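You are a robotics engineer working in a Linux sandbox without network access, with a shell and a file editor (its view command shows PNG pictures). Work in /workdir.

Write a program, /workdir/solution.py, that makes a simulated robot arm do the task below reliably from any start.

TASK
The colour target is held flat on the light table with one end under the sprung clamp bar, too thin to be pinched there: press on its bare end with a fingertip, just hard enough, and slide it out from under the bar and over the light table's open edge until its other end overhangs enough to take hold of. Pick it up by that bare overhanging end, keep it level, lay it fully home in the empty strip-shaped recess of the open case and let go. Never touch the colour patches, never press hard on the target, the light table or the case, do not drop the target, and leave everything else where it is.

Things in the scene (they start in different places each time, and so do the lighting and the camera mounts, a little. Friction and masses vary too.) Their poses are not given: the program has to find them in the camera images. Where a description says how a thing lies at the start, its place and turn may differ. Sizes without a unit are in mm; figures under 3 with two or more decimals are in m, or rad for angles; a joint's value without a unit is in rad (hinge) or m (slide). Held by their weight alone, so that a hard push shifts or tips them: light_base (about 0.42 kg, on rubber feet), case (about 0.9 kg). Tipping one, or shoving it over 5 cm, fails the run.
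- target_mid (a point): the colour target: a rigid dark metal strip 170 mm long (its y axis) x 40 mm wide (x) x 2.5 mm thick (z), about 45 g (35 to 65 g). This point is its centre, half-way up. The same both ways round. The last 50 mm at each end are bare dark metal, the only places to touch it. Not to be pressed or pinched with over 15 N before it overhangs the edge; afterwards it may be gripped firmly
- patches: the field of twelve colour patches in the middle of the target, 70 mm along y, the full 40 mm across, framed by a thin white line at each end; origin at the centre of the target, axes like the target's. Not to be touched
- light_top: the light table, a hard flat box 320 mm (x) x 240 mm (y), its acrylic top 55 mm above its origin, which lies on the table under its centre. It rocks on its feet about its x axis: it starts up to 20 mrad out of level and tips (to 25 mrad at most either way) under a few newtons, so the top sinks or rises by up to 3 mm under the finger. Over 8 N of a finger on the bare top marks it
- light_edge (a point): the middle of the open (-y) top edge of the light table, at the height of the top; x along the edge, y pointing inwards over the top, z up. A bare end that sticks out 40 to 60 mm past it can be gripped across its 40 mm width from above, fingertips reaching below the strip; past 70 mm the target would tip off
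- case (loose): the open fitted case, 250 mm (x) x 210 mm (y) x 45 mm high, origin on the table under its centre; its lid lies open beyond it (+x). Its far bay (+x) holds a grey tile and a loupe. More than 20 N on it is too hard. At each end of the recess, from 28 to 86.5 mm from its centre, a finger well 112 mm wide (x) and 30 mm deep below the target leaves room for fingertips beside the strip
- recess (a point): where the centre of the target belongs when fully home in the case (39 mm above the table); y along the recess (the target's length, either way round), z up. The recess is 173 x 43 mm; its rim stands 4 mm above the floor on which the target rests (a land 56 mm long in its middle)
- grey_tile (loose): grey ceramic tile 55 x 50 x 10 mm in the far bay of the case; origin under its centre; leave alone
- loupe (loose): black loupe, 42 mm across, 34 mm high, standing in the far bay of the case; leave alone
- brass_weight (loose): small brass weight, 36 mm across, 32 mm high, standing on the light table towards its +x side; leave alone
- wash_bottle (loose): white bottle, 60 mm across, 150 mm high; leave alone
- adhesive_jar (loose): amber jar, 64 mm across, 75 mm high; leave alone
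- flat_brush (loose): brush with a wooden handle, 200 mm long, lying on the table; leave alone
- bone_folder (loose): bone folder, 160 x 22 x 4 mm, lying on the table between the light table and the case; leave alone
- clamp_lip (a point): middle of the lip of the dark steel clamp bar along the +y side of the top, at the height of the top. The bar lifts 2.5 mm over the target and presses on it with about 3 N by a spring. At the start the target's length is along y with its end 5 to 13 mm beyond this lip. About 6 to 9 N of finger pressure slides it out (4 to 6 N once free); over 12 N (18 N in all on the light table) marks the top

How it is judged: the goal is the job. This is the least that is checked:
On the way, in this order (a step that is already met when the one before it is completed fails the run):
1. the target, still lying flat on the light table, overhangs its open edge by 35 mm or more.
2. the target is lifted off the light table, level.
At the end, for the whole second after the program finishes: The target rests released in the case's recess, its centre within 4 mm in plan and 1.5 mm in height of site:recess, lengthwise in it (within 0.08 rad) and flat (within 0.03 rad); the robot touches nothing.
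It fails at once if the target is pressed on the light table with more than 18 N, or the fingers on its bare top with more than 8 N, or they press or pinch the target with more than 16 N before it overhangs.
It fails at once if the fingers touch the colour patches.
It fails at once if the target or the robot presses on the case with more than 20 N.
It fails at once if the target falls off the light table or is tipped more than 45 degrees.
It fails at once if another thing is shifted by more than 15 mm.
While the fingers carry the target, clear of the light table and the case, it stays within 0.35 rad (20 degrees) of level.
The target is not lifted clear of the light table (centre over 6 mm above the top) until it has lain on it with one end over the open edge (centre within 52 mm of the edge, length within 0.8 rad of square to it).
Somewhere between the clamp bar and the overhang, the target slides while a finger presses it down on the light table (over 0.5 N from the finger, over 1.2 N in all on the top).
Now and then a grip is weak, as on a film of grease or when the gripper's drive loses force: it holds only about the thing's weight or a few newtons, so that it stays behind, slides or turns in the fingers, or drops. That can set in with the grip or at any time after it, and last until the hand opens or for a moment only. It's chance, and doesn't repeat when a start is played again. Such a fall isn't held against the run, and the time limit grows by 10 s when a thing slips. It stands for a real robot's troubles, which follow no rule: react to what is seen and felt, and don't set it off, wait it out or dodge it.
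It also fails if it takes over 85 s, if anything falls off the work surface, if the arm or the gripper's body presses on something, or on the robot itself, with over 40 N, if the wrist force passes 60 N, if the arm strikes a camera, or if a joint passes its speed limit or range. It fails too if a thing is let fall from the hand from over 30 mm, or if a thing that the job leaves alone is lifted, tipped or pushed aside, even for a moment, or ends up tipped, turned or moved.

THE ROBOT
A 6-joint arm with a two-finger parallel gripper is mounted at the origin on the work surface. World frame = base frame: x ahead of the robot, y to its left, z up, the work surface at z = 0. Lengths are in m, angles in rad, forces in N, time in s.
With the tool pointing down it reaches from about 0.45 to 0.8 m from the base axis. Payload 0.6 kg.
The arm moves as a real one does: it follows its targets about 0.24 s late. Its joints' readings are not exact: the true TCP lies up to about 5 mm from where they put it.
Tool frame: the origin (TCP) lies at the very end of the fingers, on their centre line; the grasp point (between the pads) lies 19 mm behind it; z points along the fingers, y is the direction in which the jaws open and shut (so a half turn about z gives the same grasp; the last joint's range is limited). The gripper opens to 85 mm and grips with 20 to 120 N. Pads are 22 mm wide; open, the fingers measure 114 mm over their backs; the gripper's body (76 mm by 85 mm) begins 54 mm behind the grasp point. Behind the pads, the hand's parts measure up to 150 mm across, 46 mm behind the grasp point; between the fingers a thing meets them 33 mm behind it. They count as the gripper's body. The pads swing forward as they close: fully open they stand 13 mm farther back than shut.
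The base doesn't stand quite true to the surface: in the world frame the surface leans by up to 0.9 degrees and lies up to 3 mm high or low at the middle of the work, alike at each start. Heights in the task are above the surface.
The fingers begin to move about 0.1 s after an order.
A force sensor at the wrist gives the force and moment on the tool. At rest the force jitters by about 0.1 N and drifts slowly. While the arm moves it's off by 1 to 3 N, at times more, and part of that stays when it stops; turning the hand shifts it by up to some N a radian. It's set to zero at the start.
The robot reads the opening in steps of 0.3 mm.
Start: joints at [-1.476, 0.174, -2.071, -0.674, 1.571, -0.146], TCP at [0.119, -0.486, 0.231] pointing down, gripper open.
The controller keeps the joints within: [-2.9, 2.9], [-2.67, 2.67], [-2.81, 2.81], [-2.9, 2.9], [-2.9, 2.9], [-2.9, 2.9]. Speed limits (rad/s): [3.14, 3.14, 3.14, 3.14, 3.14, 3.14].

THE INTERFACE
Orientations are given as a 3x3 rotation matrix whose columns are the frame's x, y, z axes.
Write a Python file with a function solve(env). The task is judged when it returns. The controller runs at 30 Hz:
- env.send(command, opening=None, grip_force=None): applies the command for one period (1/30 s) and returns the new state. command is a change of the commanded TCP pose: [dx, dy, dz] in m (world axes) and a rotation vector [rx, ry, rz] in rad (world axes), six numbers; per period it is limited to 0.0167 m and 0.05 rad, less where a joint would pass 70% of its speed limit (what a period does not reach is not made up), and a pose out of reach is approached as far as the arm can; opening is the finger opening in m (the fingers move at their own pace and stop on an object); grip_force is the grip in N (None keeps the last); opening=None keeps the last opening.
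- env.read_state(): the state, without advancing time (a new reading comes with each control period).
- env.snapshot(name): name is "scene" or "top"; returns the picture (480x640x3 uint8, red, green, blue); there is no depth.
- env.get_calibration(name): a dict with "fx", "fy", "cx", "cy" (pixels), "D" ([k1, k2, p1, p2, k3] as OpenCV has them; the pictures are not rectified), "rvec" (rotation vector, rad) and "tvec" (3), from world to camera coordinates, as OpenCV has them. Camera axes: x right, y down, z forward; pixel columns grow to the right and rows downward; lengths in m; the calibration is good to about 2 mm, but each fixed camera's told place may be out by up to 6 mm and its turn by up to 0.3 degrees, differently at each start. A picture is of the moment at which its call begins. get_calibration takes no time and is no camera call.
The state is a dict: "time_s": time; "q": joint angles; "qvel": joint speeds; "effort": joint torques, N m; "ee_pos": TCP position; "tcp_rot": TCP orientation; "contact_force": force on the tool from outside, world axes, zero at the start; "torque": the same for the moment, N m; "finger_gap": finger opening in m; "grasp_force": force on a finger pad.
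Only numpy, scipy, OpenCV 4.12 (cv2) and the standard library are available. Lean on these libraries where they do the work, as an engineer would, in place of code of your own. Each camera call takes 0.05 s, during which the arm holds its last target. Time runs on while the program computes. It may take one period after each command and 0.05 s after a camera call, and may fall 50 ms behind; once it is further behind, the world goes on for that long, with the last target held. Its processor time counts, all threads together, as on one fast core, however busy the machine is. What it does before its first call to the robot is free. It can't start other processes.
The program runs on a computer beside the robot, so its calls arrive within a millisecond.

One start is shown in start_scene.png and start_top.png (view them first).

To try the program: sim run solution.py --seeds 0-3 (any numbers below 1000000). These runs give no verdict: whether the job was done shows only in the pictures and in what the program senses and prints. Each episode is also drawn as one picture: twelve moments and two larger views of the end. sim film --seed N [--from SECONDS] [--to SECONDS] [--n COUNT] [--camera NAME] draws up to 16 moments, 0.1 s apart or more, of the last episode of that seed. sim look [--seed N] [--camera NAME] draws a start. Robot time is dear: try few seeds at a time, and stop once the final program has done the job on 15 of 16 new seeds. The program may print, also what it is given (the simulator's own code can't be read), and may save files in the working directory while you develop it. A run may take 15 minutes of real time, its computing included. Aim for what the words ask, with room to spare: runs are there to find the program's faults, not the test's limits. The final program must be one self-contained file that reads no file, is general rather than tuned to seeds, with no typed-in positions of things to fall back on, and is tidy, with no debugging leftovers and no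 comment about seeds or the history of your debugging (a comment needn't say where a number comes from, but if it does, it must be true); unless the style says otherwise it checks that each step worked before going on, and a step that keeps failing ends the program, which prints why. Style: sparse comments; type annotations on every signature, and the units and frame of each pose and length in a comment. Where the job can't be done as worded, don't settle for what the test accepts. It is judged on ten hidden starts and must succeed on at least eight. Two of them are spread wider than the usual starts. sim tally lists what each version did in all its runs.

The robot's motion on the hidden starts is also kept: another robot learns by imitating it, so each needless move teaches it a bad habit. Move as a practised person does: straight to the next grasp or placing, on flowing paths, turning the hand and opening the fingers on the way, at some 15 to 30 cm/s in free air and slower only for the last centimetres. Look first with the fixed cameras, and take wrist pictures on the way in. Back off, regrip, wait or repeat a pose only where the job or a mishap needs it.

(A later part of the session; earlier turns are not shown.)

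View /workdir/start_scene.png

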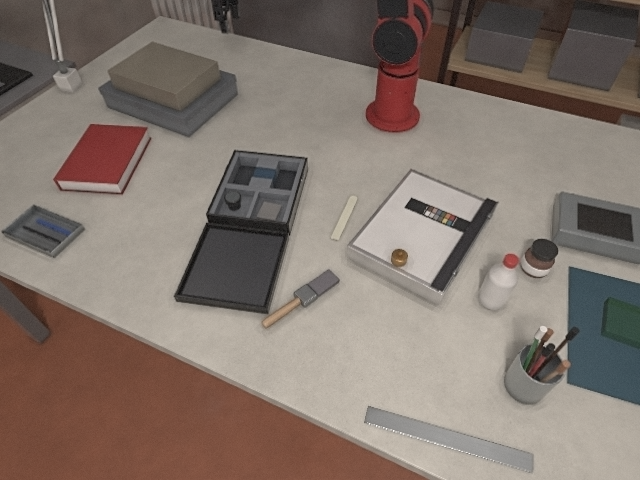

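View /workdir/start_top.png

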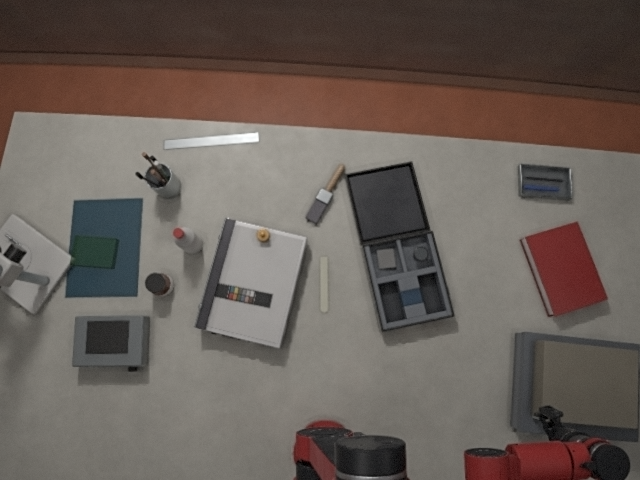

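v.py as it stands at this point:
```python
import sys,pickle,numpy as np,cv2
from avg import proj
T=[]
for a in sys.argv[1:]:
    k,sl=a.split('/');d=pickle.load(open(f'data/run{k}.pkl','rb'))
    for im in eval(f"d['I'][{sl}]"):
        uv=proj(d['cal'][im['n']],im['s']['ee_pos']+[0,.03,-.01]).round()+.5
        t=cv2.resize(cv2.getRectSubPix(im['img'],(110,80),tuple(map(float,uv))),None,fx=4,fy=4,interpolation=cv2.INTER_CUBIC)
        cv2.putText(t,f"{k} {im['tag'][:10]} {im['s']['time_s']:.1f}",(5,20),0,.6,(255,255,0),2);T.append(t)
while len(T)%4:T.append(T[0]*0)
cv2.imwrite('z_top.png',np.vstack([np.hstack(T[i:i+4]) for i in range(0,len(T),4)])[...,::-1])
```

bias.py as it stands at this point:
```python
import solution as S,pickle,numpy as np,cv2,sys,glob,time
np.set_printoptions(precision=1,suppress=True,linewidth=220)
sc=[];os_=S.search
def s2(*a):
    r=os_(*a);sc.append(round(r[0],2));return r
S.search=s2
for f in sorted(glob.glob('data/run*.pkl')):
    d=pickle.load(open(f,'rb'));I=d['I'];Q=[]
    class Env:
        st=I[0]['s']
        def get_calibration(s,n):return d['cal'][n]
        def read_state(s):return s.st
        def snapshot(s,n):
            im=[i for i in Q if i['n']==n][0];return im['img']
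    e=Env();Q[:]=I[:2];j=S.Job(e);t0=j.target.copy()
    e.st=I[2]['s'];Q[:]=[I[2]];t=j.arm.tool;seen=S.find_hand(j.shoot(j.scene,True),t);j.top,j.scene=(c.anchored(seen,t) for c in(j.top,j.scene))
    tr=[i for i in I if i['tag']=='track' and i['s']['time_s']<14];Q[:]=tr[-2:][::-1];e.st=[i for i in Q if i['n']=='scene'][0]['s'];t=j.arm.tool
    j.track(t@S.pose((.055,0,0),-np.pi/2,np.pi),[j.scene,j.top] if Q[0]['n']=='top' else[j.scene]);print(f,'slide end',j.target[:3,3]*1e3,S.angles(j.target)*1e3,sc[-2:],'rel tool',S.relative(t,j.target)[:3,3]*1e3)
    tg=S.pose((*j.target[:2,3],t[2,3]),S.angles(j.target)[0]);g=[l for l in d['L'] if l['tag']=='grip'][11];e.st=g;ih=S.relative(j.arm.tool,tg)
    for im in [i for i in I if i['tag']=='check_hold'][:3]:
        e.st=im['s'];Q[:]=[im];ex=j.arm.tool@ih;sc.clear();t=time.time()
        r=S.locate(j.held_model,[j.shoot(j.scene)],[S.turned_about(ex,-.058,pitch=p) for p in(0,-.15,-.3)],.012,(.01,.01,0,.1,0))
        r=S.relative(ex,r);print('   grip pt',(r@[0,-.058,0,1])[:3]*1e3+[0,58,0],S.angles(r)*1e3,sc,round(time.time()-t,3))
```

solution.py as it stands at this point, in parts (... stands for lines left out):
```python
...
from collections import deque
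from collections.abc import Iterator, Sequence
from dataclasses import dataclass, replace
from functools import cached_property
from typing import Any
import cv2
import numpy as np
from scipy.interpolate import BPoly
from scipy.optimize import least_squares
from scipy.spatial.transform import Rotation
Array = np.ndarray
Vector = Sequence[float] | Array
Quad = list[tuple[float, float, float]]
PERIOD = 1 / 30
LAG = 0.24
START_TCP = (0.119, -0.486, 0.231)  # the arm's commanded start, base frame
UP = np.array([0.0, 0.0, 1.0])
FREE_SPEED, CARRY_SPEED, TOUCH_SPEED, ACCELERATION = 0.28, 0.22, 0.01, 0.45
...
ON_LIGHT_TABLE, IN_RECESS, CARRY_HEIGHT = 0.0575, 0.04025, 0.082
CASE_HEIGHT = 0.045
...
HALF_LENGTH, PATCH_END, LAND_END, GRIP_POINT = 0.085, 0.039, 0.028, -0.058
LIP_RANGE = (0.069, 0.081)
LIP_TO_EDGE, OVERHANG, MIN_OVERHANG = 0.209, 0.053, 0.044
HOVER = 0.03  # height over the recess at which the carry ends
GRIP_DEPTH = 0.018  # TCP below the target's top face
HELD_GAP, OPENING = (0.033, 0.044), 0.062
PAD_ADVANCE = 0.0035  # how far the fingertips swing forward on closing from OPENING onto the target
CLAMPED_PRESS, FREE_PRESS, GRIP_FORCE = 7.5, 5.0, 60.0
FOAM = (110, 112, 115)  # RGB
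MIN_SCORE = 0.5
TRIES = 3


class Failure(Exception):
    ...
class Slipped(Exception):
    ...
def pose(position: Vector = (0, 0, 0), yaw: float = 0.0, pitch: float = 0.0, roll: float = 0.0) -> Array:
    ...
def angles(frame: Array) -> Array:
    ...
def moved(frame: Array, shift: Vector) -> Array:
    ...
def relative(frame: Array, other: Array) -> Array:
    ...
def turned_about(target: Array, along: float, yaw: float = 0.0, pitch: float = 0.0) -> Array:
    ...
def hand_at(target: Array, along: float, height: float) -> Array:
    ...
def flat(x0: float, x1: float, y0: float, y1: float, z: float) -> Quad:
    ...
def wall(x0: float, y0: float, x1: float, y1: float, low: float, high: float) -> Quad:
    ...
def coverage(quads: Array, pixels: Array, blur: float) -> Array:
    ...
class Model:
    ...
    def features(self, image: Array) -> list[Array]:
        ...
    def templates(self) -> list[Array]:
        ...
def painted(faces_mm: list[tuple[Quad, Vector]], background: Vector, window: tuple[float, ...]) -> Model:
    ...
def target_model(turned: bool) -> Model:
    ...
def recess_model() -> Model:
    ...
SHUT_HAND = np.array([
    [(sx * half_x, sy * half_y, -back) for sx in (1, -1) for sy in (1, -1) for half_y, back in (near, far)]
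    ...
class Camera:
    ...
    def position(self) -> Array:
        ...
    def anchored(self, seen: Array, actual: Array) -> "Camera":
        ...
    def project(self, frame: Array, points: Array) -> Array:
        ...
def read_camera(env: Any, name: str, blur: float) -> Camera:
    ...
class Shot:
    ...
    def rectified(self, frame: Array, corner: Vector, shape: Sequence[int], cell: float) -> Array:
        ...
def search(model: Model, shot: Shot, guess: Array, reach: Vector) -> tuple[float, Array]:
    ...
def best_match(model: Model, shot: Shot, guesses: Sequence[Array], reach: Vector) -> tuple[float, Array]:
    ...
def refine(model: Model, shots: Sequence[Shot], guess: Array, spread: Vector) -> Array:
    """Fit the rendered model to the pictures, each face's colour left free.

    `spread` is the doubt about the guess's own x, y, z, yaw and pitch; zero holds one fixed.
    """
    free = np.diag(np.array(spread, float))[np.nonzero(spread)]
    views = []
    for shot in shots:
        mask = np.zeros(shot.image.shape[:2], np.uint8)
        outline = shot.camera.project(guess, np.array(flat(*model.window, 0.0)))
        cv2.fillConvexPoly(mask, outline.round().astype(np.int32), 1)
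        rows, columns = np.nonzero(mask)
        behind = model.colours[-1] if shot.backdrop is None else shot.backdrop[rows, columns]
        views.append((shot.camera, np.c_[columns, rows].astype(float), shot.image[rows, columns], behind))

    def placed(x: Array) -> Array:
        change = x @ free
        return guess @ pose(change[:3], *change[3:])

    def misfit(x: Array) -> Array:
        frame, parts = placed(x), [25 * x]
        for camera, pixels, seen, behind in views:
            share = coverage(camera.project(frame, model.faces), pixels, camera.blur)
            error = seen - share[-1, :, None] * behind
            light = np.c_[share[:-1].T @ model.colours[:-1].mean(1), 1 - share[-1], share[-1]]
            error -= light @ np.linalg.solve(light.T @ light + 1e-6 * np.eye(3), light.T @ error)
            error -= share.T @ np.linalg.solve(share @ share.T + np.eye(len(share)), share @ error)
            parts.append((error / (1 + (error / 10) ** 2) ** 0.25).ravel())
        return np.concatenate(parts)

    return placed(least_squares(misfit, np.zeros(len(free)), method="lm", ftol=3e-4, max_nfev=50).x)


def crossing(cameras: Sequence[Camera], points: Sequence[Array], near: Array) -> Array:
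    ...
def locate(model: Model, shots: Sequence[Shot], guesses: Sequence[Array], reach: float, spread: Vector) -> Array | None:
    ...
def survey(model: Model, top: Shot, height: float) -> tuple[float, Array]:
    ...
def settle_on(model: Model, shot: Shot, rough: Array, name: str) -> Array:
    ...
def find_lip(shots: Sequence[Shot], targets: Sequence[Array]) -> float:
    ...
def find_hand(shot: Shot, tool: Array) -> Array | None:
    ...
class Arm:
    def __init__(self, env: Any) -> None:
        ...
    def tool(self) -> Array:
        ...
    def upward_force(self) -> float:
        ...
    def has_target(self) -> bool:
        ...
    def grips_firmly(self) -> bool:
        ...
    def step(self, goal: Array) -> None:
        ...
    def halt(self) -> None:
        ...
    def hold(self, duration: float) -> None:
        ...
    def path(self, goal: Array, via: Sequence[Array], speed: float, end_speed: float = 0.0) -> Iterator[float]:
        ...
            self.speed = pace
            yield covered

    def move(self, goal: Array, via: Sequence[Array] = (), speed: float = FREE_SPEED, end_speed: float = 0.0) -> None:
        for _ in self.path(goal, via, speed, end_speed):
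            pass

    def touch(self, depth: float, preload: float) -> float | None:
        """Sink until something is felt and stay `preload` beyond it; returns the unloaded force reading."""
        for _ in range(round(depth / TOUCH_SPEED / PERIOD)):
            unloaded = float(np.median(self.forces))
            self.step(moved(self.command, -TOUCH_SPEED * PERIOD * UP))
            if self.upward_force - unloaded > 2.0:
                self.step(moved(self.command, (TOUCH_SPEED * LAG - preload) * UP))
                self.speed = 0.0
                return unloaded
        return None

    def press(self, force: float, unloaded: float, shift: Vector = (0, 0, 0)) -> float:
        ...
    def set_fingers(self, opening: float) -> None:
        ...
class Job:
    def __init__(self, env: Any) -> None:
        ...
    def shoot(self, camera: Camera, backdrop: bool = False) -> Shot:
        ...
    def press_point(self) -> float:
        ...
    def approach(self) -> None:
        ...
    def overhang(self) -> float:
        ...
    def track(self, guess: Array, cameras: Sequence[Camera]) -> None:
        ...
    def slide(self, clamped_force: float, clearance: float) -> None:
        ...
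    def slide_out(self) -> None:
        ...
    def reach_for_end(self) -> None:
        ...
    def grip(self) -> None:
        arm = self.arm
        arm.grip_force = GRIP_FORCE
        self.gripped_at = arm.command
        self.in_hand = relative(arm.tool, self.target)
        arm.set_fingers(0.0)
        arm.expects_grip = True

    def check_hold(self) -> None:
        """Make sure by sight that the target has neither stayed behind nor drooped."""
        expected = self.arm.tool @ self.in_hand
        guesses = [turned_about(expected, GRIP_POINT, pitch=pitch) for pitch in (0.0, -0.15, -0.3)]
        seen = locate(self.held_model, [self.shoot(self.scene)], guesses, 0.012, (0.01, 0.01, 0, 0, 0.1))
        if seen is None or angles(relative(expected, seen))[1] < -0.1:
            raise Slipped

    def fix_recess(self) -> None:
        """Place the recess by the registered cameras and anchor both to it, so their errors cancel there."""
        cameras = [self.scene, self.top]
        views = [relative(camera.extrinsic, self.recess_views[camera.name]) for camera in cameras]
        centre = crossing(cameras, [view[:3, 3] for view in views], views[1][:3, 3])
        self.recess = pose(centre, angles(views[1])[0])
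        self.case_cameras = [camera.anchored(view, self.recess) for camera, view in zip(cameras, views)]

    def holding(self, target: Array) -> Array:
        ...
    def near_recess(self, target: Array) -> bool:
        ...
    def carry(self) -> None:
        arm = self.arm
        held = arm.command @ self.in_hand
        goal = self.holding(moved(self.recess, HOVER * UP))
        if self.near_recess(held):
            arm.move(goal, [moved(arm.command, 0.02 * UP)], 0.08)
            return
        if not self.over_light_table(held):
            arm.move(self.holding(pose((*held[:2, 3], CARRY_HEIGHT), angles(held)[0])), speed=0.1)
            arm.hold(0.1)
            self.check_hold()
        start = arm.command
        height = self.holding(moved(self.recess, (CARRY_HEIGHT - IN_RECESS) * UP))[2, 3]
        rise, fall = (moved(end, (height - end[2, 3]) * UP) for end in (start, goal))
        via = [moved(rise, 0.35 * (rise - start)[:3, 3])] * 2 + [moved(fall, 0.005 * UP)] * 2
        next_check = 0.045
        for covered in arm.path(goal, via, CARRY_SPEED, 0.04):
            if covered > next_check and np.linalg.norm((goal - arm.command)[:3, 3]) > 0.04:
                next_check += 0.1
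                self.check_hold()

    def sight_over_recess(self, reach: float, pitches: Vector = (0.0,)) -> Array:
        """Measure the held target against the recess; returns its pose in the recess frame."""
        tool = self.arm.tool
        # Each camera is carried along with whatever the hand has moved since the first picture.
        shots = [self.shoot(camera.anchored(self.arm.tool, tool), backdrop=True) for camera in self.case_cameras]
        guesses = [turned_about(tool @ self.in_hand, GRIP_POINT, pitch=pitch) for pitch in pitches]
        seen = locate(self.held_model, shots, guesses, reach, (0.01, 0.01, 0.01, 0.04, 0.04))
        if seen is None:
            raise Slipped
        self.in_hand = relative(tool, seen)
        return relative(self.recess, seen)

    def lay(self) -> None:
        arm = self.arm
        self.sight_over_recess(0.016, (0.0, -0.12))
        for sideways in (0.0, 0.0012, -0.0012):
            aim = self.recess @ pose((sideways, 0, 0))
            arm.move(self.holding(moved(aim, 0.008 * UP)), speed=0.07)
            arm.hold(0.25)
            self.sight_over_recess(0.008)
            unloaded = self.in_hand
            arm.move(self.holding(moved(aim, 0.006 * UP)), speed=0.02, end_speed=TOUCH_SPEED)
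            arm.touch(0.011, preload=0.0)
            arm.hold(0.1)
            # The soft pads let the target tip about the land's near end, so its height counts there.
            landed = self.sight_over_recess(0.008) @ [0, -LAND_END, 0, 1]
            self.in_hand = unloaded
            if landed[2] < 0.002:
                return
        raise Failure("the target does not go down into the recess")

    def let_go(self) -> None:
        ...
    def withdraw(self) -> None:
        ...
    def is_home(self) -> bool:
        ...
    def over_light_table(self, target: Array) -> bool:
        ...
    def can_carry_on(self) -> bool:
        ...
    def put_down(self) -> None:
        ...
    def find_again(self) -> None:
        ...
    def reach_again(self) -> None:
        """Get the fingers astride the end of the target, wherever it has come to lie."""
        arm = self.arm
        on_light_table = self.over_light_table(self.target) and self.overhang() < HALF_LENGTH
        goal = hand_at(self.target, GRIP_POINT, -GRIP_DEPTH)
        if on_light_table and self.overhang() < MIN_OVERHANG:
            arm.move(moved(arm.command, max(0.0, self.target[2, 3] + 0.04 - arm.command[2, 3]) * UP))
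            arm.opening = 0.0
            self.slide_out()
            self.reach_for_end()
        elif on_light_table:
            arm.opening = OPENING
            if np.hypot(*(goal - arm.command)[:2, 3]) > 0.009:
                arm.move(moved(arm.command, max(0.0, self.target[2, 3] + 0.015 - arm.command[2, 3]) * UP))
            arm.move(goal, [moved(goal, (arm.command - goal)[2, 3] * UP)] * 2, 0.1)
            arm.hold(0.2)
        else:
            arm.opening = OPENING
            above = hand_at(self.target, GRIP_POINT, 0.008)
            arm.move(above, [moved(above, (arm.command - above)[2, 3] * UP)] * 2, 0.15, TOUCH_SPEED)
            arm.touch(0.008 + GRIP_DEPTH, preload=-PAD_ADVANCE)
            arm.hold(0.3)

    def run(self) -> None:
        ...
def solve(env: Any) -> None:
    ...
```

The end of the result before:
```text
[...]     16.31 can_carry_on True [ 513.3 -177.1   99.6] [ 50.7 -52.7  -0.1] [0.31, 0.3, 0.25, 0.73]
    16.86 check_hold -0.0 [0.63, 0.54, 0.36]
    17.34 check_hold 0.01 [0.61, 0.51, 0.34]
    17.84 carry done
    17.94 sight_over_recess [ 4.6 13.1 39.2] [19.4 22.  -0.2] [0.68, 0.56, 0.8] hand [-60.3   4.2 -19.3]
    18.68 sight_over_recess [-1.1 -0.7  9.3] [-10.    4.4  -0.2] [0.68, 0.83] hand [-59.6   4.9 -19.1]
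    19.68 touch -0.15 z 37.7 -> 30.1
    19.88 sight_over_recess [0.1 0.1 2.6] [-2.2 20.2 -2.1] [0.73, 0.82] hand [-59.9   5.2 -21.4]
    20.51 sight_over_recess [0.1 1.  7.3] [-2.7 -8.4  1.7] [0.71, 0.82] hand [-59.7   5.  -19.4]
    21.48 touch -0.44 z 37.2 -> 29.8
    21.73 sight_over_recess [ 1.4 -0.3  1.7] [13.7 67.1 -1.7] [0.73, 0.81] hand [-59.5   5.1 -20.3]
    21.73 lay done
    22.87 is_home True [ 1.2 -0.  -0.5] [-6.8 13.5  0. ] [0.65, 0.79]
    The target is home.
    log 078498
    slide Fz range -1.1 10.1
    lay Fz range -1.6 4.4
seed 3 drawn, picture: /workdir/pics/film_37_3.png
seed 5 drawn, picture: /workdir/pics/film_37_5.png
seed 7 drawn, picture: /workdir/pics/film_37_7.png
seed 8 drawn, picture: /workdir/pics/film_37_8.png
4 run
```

```bash
cd /workdir; cat > f.py <<'E'
import sys,pickle,numpy as np
np.set_printoptions(precision=1,suppress=True,linewidth=220)
d=pickle.load(open(f'data/run{sys.argv[1]}.pkl','rb'))
for l in d['L']:
    if float(sys.argv[2])<l['time_s']<float(sys.argv[3]):print(l['tag'],round(l['time_s'],2),l['ee_pos']*1e3,l['c'][:3]*1e3,l['contact_force'],round(l['finger_gap']*1e3,1),round(l['grasp_force'],1))
E
python3 f.py 018498 17.9 19.4; python3 f.py 096546 20.9 21.8;  python3 v.py 078498/-20:
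```

View /workdir/z_top.png

```text
reach_again 17.93 [553.5 -50.2   1.6] [ 0.   0.  -0.3] [ 0.4 -0.1 -0.5] 62.1 0.0
reach_again 17.97 [553.5 -50.2   1.3] [ 0.   0.  -0.3] [ 0.3 -0.5 -0.1] 62.1 0.0
reach_again 18.0 [553.5 -50.2   1. ] [ 0.   0.  -0.3] [ 0.5 -0.3 -0.3] 62.1 0.0
reach_again 18.03 [553.5 -50.2   0.6] [ 0.   0.  -0.3] [ 0.  -0.7 -0. ] 62.1 0.0
reach_again 18.07 [553.5 -50.2   0.3] [ 0.   0.  -0.3] [-0.6 -0.6  1.5] 62.1 1.2
reach_again 18.1 [553.5 -50.3   0.3] [ 0.   0.  -0.3] [-3.2  0.2  3.5] 62.1 2.0
reach_again 18.13 [553.6 -50.3   0.3] [0.  0.  5.9] [-6.7  0.7 11.6] 62.1 5.8
reach_again 18.17 [553.7 -50.3   0.3] [0. 0. 0.] [-8.7  1.3 14.9] 62.1 7.6
reach_again 18.2 [553.6 -50.3   0.3] [0. 0. 0.] [-8.   1.2 12.9] 62.1 6.4
reach_again 18.23 [553.6 -50.3   0.3] [0. 0. 0.] [-6.2  0.8  9.8] 62.1 5.0
reach_again 18.27 [553.6 -50.3   0.3] [0. 0. 0.] [-2.4  0.2  2.8] 62.1 1.6
reach_again 18.3 [553.6 -50.3   0.5] [0. 0. 0.] [ 0.9 -0.1 -0.7] 62.1 0.0
reach_again 18.33 [553.7 -50.4   1. ] [0. 0. 0.] [0.4 0.  0.2] 62.1 0.0
reach_again 18.37 [553.9 -50.4   1.6] [0. 0. 0.] [ 0.2 -0.3 -0.1] 62.1 0.0
reach_again 18.4 [554.1 -50.4   2.1] [0. 0. 0.] [ 0.1 -0.6 -0.4] 62.1 0.0
reach_again 18.43 [554.1 -50.4   2.5] [0. 0. 0.] [ 0.3 -0.6 -0. ] 62.1 0.0
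grip 18.47 [554.1 -50.5   2.8] [0. 0. 0.] [ 0.2 -0.7 -0.6] 62.1 0.0
grip 18.5 [553.9 -50.4   2.9] [0. 0. 0.] [ 0.5 -0.7 -0.5] 62.1 0.0
grip 18.53 [553.8 -50.3   3. ] [0. 0. 0.] [ 0.7 -0.6 -0.7] 62.1 0.0
grip 18.57 [553.7 -50.3   3.1] [0. 0. 0.] [ 0.6 -0.5 -0.5] 58.6 0.0
grip 18.6 [553.7 -50.3   3.2] [0. 0. 0.] [ 0.3 -0.4 -0.8] 53.6 0.0
grip 18.63 [553.6 -50.4   3.3] [0. 0. 0.] [ 0.4 -0.7 -0.8] 48.9 0.0
grip 18.67 [552.6 -50.6   3.5] [0. 0. 0.] [-28.9   5.1  36.8] 44.0 19.2
grip 18.7 [550.8 -50.8   4. ] [0. 0. 0.] [-47.7   7.9  57.9] 39.3 30.5
grip 18.73 [550.4 -50.8   4.4] [0. 0. 0.] [-36.9   4.7  42. ] 37.8 56.6
grip 18.77 [550.2 -50.8   4.4] [0. 0. 0.] [-31.9   3.9  35.7] 37.5 57.0
grip 18.8 [550.2 -50.8   4.4] [0. 0. 0.] [-32.8   4.2  37.9] 37.5 57.3
grip 18.83 [550.2 -50.8   4.4] [0. 0. 0.] [-33.4   3.8  39.1] 37.5 58.0
carry 18.87 [550.2 -50.8   4.4] [ 0.  -0.   0.5] [-33.8   4.4  39.6] 37.5 58.1
carry 18.9 [550.2 -50.8   4.4] [ 0. -0.  1.] [-33.    4.2  38.6] 37.5 57.6
carry 18.93 [550.2 -50.8   4.4] [ 0.  -0.   1.5] [-32.6   3.5  37.4] 37.5 57.1
carry 18.97 [550.2 -50.8   4.4] [ 0. -0.  2.] [-31.4   4.1  36.1] 37.5 56.4
carry 19.0 [550.2 -50.8   4.4] [ 0.  -0.   2.5] [-29.    3.3  32.3] 37.5 55.7
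carry 19.03 [550.1 -50.8   4.5] [ 0. -0.  3.] [-22.2   1.4  22.7] 37.2 57.5
carry 19.07 [550.3 -50.8   4.6] [ 0.  -0.   3.3] [-11.  -1.   8.] 36.9 58.8
carry 19.1 [551.8 -50.4   5.3] [ 0.  -0.   3.3] [ 1.6 -0.7 -2.9] 36.6 60.0
carry 19.13 [552.2 -50.2   6.9] [ 0.  -0.   3.3] [ 0.1 -0.1 -1.9] 36.6 60.0
carry 19.17 [552.3 -50.2   8.7] [ 0.  -0.   3.3] [ 0.2 -0.3 -1.8] 36.6 60.0
carry 19.2 [552.8 -50.3  10.8] [ 0.  -0.   3.3] [ 1.2 -0.4 -2.2] 36.6 60.0
carry 19.23 [552.9 -50.7  13.5] [ 0.  -0.   3.3] [-0.7 -1.5 -1.4] 36.6 60.0
carry 19.27 [553.3 -50.9  16.4] [ 0.  -0.   3.3] [-0.3 -0.8 -0.1] 36.6 60.0
carry 19.3 [553.5 -50.8  19.5] [ 0.  -0.   3.3] [ 1.  -0.2 -1.2] 36.6 60.0
carry 19.33 [553.6 -50.8  22.6] [ 0.  -0.   3.3] [-0.1 -0.7 -1.1] 36.6 60.0
carry 19.37 [553.6 -50.7  25.7] [ 0.  -0.   3.3] [-0.4 -0.9 -1.2] 36.6 60.0
reach_again 20.91 [627.4 -93.5  -0.3] [0. 0. 0.] [-0.  -0.2  0.7] 62.1 0.2
reach_again 20.94 [627.4 -93.6  -0.1] [0. 0. 0.] [ 1.1 -0.2  0.2] 62.1 0.0
reach_again 20.98 [627.3 -93.6   0.3] [0. 0. 0.] [ 0.2 -0.3  0.1] 62.1 0.0
reach_again 21.01 [627.5 -93.7   1. ] [0. 0. 0.] [ 1.  -0.4  0.2] 62.1 0.0
reach_again 21.04 [627.7 -93.7   1.6] [0. 0. 0.] [ 0.6 -0.4  0.9] 62.1 0.0
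reach_again 21.07 [627.8 -93.7   2.1] [0. 0. 0.] [ 1.  -0.5  0.2] 62.1 0.0
grip 21.11 [627.7 -93.7   2.4] [0. 0. 0.] [ 1.1 -0.1  0.4] 62.1 0.0
grip 21.14 [627.6 -93.7   2.5] [0. 0. 0.] [ 1.  -0.4  0.4] 62.1 0.0
grip 21.18 [627.4 -93.6   2.6] [0. 0. 0.] [ 1.3 -0.4  0.8] 62.1 0.0
grip 21.21 [627.4 -93.6   2.6] [0. 0. 0.] [ 1.  -0.4 -0. ] 58.6 0.0
grip 21.24 [627.3 -93.6   2.7] [0. 0. 0.] [ 1.5 -0.1  0.3] 53.6 0.0
grip 21.27 [627.3 -93.6   2.8] [0. 0. 0.] [ 1.1 -0.4  0.5] 48.9 0.0
grip 21.31 [626.9 -93.8   2.8] [0. 0. 0.] [-21.4   6.4  34.1] 44.0 17.3
grip 21.34 [626.4 -93.4   3.8] [0. 0. 0.] [-3.   3.6  5.2] 39.0 16.3
grip 21.38 [628.6 -93.7   4.3] [0. 0. 0.] [6.3 1.3 1.2] 36.6 60.0
grip 21.41 [627.5 -93.8   4.2] [0. 0. 0.] [-0.6  0.8  5. ] 36.6 59.9
grip 21.44 [627.9 -94.    4.2] [0. 0. 0.] [ 1.4 -0.6  1.8] 36.6 59.7
grip 21.48 [627.9 -93.9   4.2] [0. 0. 0.] [ 1.8 -0.3  3. ] 36.6 59.9
carry 21.51 [627.8 -93.8   4.2] [ 0.  -0.   0.5] [-0.6  0.2  4.2] 36.3 59.9
carry 21.54 [627.8 -93.8   4.2] [ 0. -0.  1.] [0.6 0.1 3.3] 36.3 60.0
carry 21.57 [627.8 -93.8   4.2] [ 0.  -0.   1.5] [0.2 0.3 4.1] 36.3 60.1
carry 21.61 [627.8 -93.8   4.2] [ 0. -0.  2.] [0.1 0.1 3.9] 36.3 60.0
carry 21.64 [627.8 -93.8   4.2] [ 0.  -0.   2.5] [ 1.  -0.2  3. ] 36.3 59.8
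carry 21.68 [627.6 -93.8   4.2] [ 0. -0.  3.] [1.5 0.2 1.7] 36.3 59.8
carry 21.71 [627.  -93.6   4.2] [ 0.  -0.   3.3] [ 0.6 -0.  -0.4] 36.3 59.9
carry 21.74 [626.1 -93.4   4.4] [ 0.  -0.   3.3] [ 0.6 -0.3 -1.3] 36.3 59.9
carry 21.77 [625.5 -93.2   5.1] [ 0.  -0.   3.3] [ 0.4 -0.  -0.5] 36.3 59.9
```

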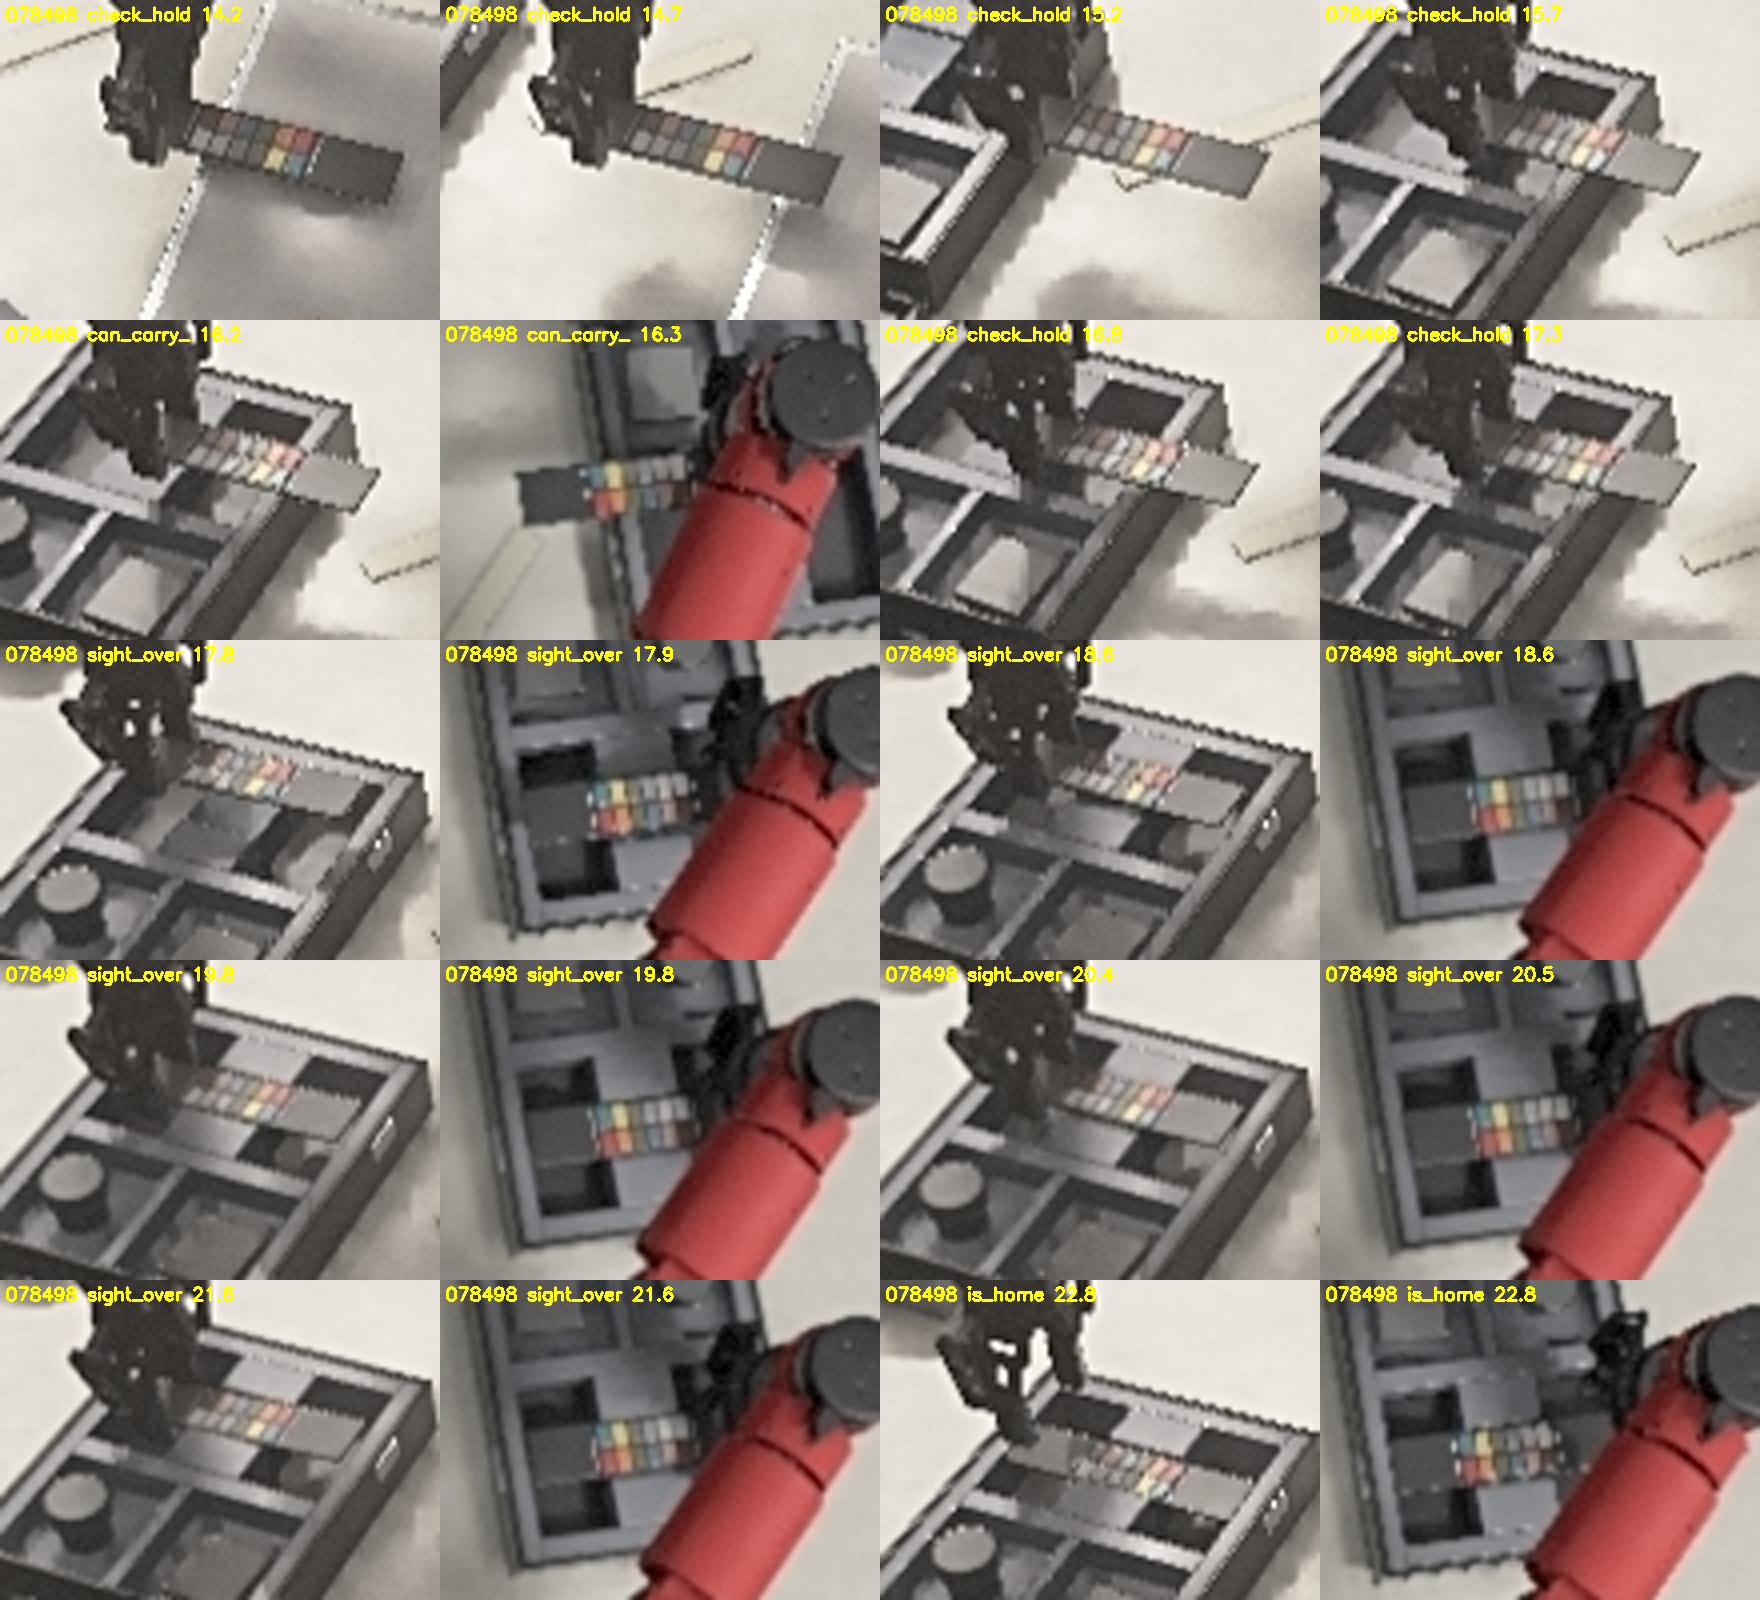

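```bash
cd /workdir; cp solution.py old.py; python3 - <<'E'
s=open('solution.py').read()
def rep(a,b):
    global s
    assert s.count(a)==1,(a,s.count(a));s=s.replace(a,b)
a=s.index("        behind = model.colours[-1]");b=s.index("    def placed(")
s=s[:a]+'''        pixels = np.c_[columns, rows].astype(float)
        ramps = np.c_[np.ones(len(pixels)), (pixels - pixels.mean(0)) / pixels.std(0)].T
        behind = 1.0 if shot.backdrop is None else shot.backdrop[rows, columns].mean(1) / 100
        views.append((shot.camera, pixels, ramps, behind, shot.image[rows, columns].astype(float)))

'''+s[b:]
a=s.index("        for camera, pixels, seen, behind in views");b=s.index("            parts.append(")
s=s[:a]+'''        for camera, pixels, ramps, behind, seen in views:
            share = coverage(camera.project(frame, model.faces), pixels, camera.blur)
            # Light, glare and the background may each vary linearly across the window.
            layers = np.array([model.colours[:-1].mean(1) / 100 @ share[:-1], 1 - share[-1], share[-1] * behind])
            basis = np.vstack([share, 10 * (layers[:, None] * ramps).reshape(9, -1)])
            error = seen - basis.T @ np.linalg.solve(basis @ basis.T + np.eye(len(basis)), basis @ seen)
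'''+s[b:]
rep("0.0035  #","0.0045  #")
rep('''    def touch(self, depth: float, preload: float) -> float | None:''','''    def touch(self, depth: float, preload: float, speed: float = TOUCH_SPEED) -> float | None:''')
rep("depth / TOUCH_SPEED / PERIOD","depth / speed / PERIOD");rep("-TOUCH_SPEED * PERIOD * UP","-speed * PERIOD * UP");rep("(TOUCH_SPEED * LAG - preload)","(speed * LAG - preload)")
rep('''            arm.touch(0.008 + GRIP_DEPTH, preload=-PAD_ADVANCE)
            arm.hold(0.3)
''','''            if arm.touch(0.008 + GRIP_DEPTH, preload=0.0, speed=0.006) is not None:
                arm.step(moved(arm.command, (arm.tool[2, 3] + PAD_ADVANCE - arm.command[2, 3]) * UP))
            arm.hold(0.6)
            arm.grip_force = GENTLE_GRIP
            arm.set_fingers(0.0)
''')
rep("CLAMPED_PRESS, FREE_PRESS, GRIP_FORCE = 7.5, 5.0, 60.0","CLAMPED_PRESS, FREE_PRESS, GENTLE_GRIP, GRIP_FORCE = 7.5, 5.0, 20.0, 60.0")
rep('''        self.gripped_at = arm.command
        self.in_hand = relative(arm.tool, self.target)
        arm.set_fingers(0.0)
''','''        arm.set_fingers(0.0)
        self.gripped_at, self.in_hand = arm.command, relative(arm.tool, self.target)
''')
rep('''        centre = crossing(cameras, [view[:3, 3] for view in views], views[1][:3, 3])
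        self.recess = pose(centre, angles(views[1])[0])
''','''        level = (self.target[2, 3] - ON_LIGHT_TABLE + IN_RECESS) * UP
        centre = np.mean([crossing([camera], [view[:3, 3]], view[:3, 3] * [1, 1, 0] + level)
                          for camera, view in zip(cameras, views)], 0)
        self.recess = pose(centre, angles(views[1])[0])
''')
open('solution.py','w').write(s)
E
cat > ev.py <<'E'
import importlib,pickle,numpy as np,cv2,sys,glob,time
np.set_printoptions(precision=1,suppress=True,linewidth=220,sign=' ',floatmode='fixed')
for mod in sys.argv[1:]:
  S=importlib.import_module(mod);D=[];H=[];P=[];tt=[];C=[]
  for f in sorted(glob.glob('data/run*.pkl')):
    d=pickle.load(open(f,'rb'));I=d['I'];Q=[]
    class Env:
        st=I[0]['s']
        def get_calibration(s,n):return d['cal'][n]
        def read_state(s):return s.st
        def snapshot(s,n):
            im=[i for i in Q if i['n']==n][0];s.st=[i for i in Q if i is not im][0]['s'] if len(Q)>1 else s.st;return im['img']
    e=Env();Q[:]=I[:2];j=S.Job(e);j.target[2,3]=.062;j.fix_recess()
    L=[i for i in I if i['tag']=='sight_over_recess'];out=[];hs=[]
    if not L:continue
    for k in range(0,min(len(L),6),2):
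        Q[:]=L[k:k+2];e.st=[i for i in Q if i['n']=='scene'][0]['s']
        if k==0:j.in_hand=S.pose((-.058,0,-.012),-np.pi/2,np.pi)
        t=time.time();r=j.sight_over_recess(.02);tt.append(time.time()-t);out.append(r);hs.append(j.in_hand)
    dd=S.relative(hs[0],hs[1]);D.append(np.r_[dd[:3,3],S.angles(dd)[:2]]*1e3);C.append(np.r_[(out[2]@[0,-.028,0,1])[:3]*1e3])
    Q[:]=[i for i in I if i['tag']=='is_home'][-2:];h=None
    if Q:
        r=S.relative(j.recess,S.locate(j.held_model,[j.shoot(c,True) for c in j.case_cameras],[j.recess],.012,(.01,.01,.01,.04,.04)));h=np.r_[r[:3,3],S.angles(r)[:2]]*1e3;H.append(h)
    ps=[]
    for im in [i for i in I if i['tag']=='check_hold'][-4:]:
        Q[:]=[im];e.st=im['s'];ex=j.arm.tool@hs[1];r=S.locate(j.held_model,[j.shoot(j.case_cameras[0])],[ex],.016,(.01,.01,0,0,.1));ps.append(S.angles(S.relative(ex,r))[1]*1e3)
    P+=ps;print(f[8:14],D[-1],C[-1][2].round(1),h,np.array(ps))
  print(mod,'rms d',np.sqrt(np.mean(np.square(D),0)),'home',np.mean(H,0),np.std(H,0),'land',np.mean(C,0)[2].round(2),np.std(C,0)[2].round(2),'pitch',np.std(P).round(1),np.mean(tt))
E
OPENBLAS_NUM_THREADS=1 python3 ev.py old solution
```

```text
009367 [ 0.0  0.4  0.0 -6.1  5.4] 1.1 [-0.2  0.1  1.0  8.8 -8.0] [ 16.3  11.7  15.5  11.3]
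017455 [-0.2  0.2  0.1  0.9  7.5] -0.3 [-0.5  0.1  0.2  5.7 -1.8] [-13.6  -2.3   1.6 -38.6]
018498 [ 0.0 -0.5  0.2 -3.8  4.7] 0.7 [ -0.4  -0.1   0.6   7.3 -11.3] [ 8.1  6.2  7.6  0.7]
027384 [  0.0  -0.4   0.3  13.2 -15.0] 0.2 [ 0.2 -0.2  0.6 33.7  0.2] [ 12.1  25.6  26.2  45.8]
033664 [-0.5 -0.1  0.2  6.9 -9.7] 0.8 None [19.4 11.3 -2.3 55.6]
053859 [ 0.1 -0.7 -0.3  8.8  1.2] 0.5 [-0.1  0.2  0.4 14.0 -7.8] [-3.7 -7.8 -3.4  0.5]
076563 [-0.0  0.0 -0.2 11.0  0.1] 0.1 [-0.3 -0.1  0.4 27.5 12.2] [-4.3  1.6  3.8  3.4]
078498 [-0.4 -1.0 -2.4 -3.2 34.7] 1.6 [ 1.2 -0.0 -0.5 -6.8 13.5] [  3.4 -55.8  -7.3  12.5]
092175 [-0.0  0.1 -0.0 -6.8  4.8] 0.9 [ 0.1  0.1  0.4  3.2 -1.3] [-3.8  5.5  5.1 -1.1]
096546 [-0.2 -0.3  0.3 -0.9 -5.0] 1.0 [  0.2   0.1   0.4  -2.7 -17.6] [22.7  3.7  3.4 -0.0]
old rms d [  0.2   0.5   0.8   7.3  12.9] home [ 0.0  0.0  0.4 10.1 -2.4] [  0.5   0.1   0.4  12.5   9.7] land 0.67 0.52 pitch 18.0 0.22107039292653402
009367 [ 0.0  0.2 -0.1 -4.4  3.6] 1.3 [  0.1  -0.0   0.8  11.9 -10.3] [  7.4   4.1   8.5  12.0]
017455 [-0.0  0.1 -0.1 -1.8 -6.1] -0.5 [-0.1 -0.5 -0.4  8.1 -7.1] [-1.3  2.2  3.9  9.6]
018498 [-0.1 -0.0  0.2 -4.4  0.1] 0.7 [ -0.3  -0.1   0.5   4.8 -11.6] [ 7.1  2.7  3.4  7.9]
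027384 [-0.0 -0.1 -0.1 -1.4 -6.5] 0.9 [ 0.5 -0.6  0.5 35.3 -9.8] [  5.9  15.1  14.6  21.8]
033664 [ -0.1  -0.0  -0.3 -11.0  -1.5] 0.7 None [-3.3 -4.5 -6.4 22.9]
053859 [ 0.2 -0.6 -0.3 -2.0  5.0] 0.6 [ 0.3  0.2  0.4  9.4 -9.4] [-4.3  2.4  6.1  7.6]
076563 [-0.4 -0.1 -0.4  1.7  4.0] -0.1 [-0.5 -0.2  0.3 24.6 16.1] [-10.4  -5.7  -1.1  -0.9]
078498 [ -0.1  -0.4  -0.4  -7.9 -14.2] 0.3 [ 1.3  0.1  0.3 -3.1 -7.8] [  6.3   6.4  16.2  11.3]
092175 [ 0.2  0.2  0.1 -6.2  3.3] 0.7 [ 0.5  0.1  0.3  2.1 -1.0] [ 0.1 -1.5  1.9  2.8]
096546 [-0.2  0.1  0.5  0.9 -2.4] 1.3 [  0.4   0.3   0.7  -5.8 -16.1] [13.6 -4.8  1.6  8.9]
solution rms d [ 0.2  0.3  0.3  5.2  5.9] home [ 0.2 -0.1  0.4  9.7 -6.3] [  0.5   0.3   0.3  12.3   8.8] land 0.58 0.53 pitch 7.4 0.21448109149932862
```

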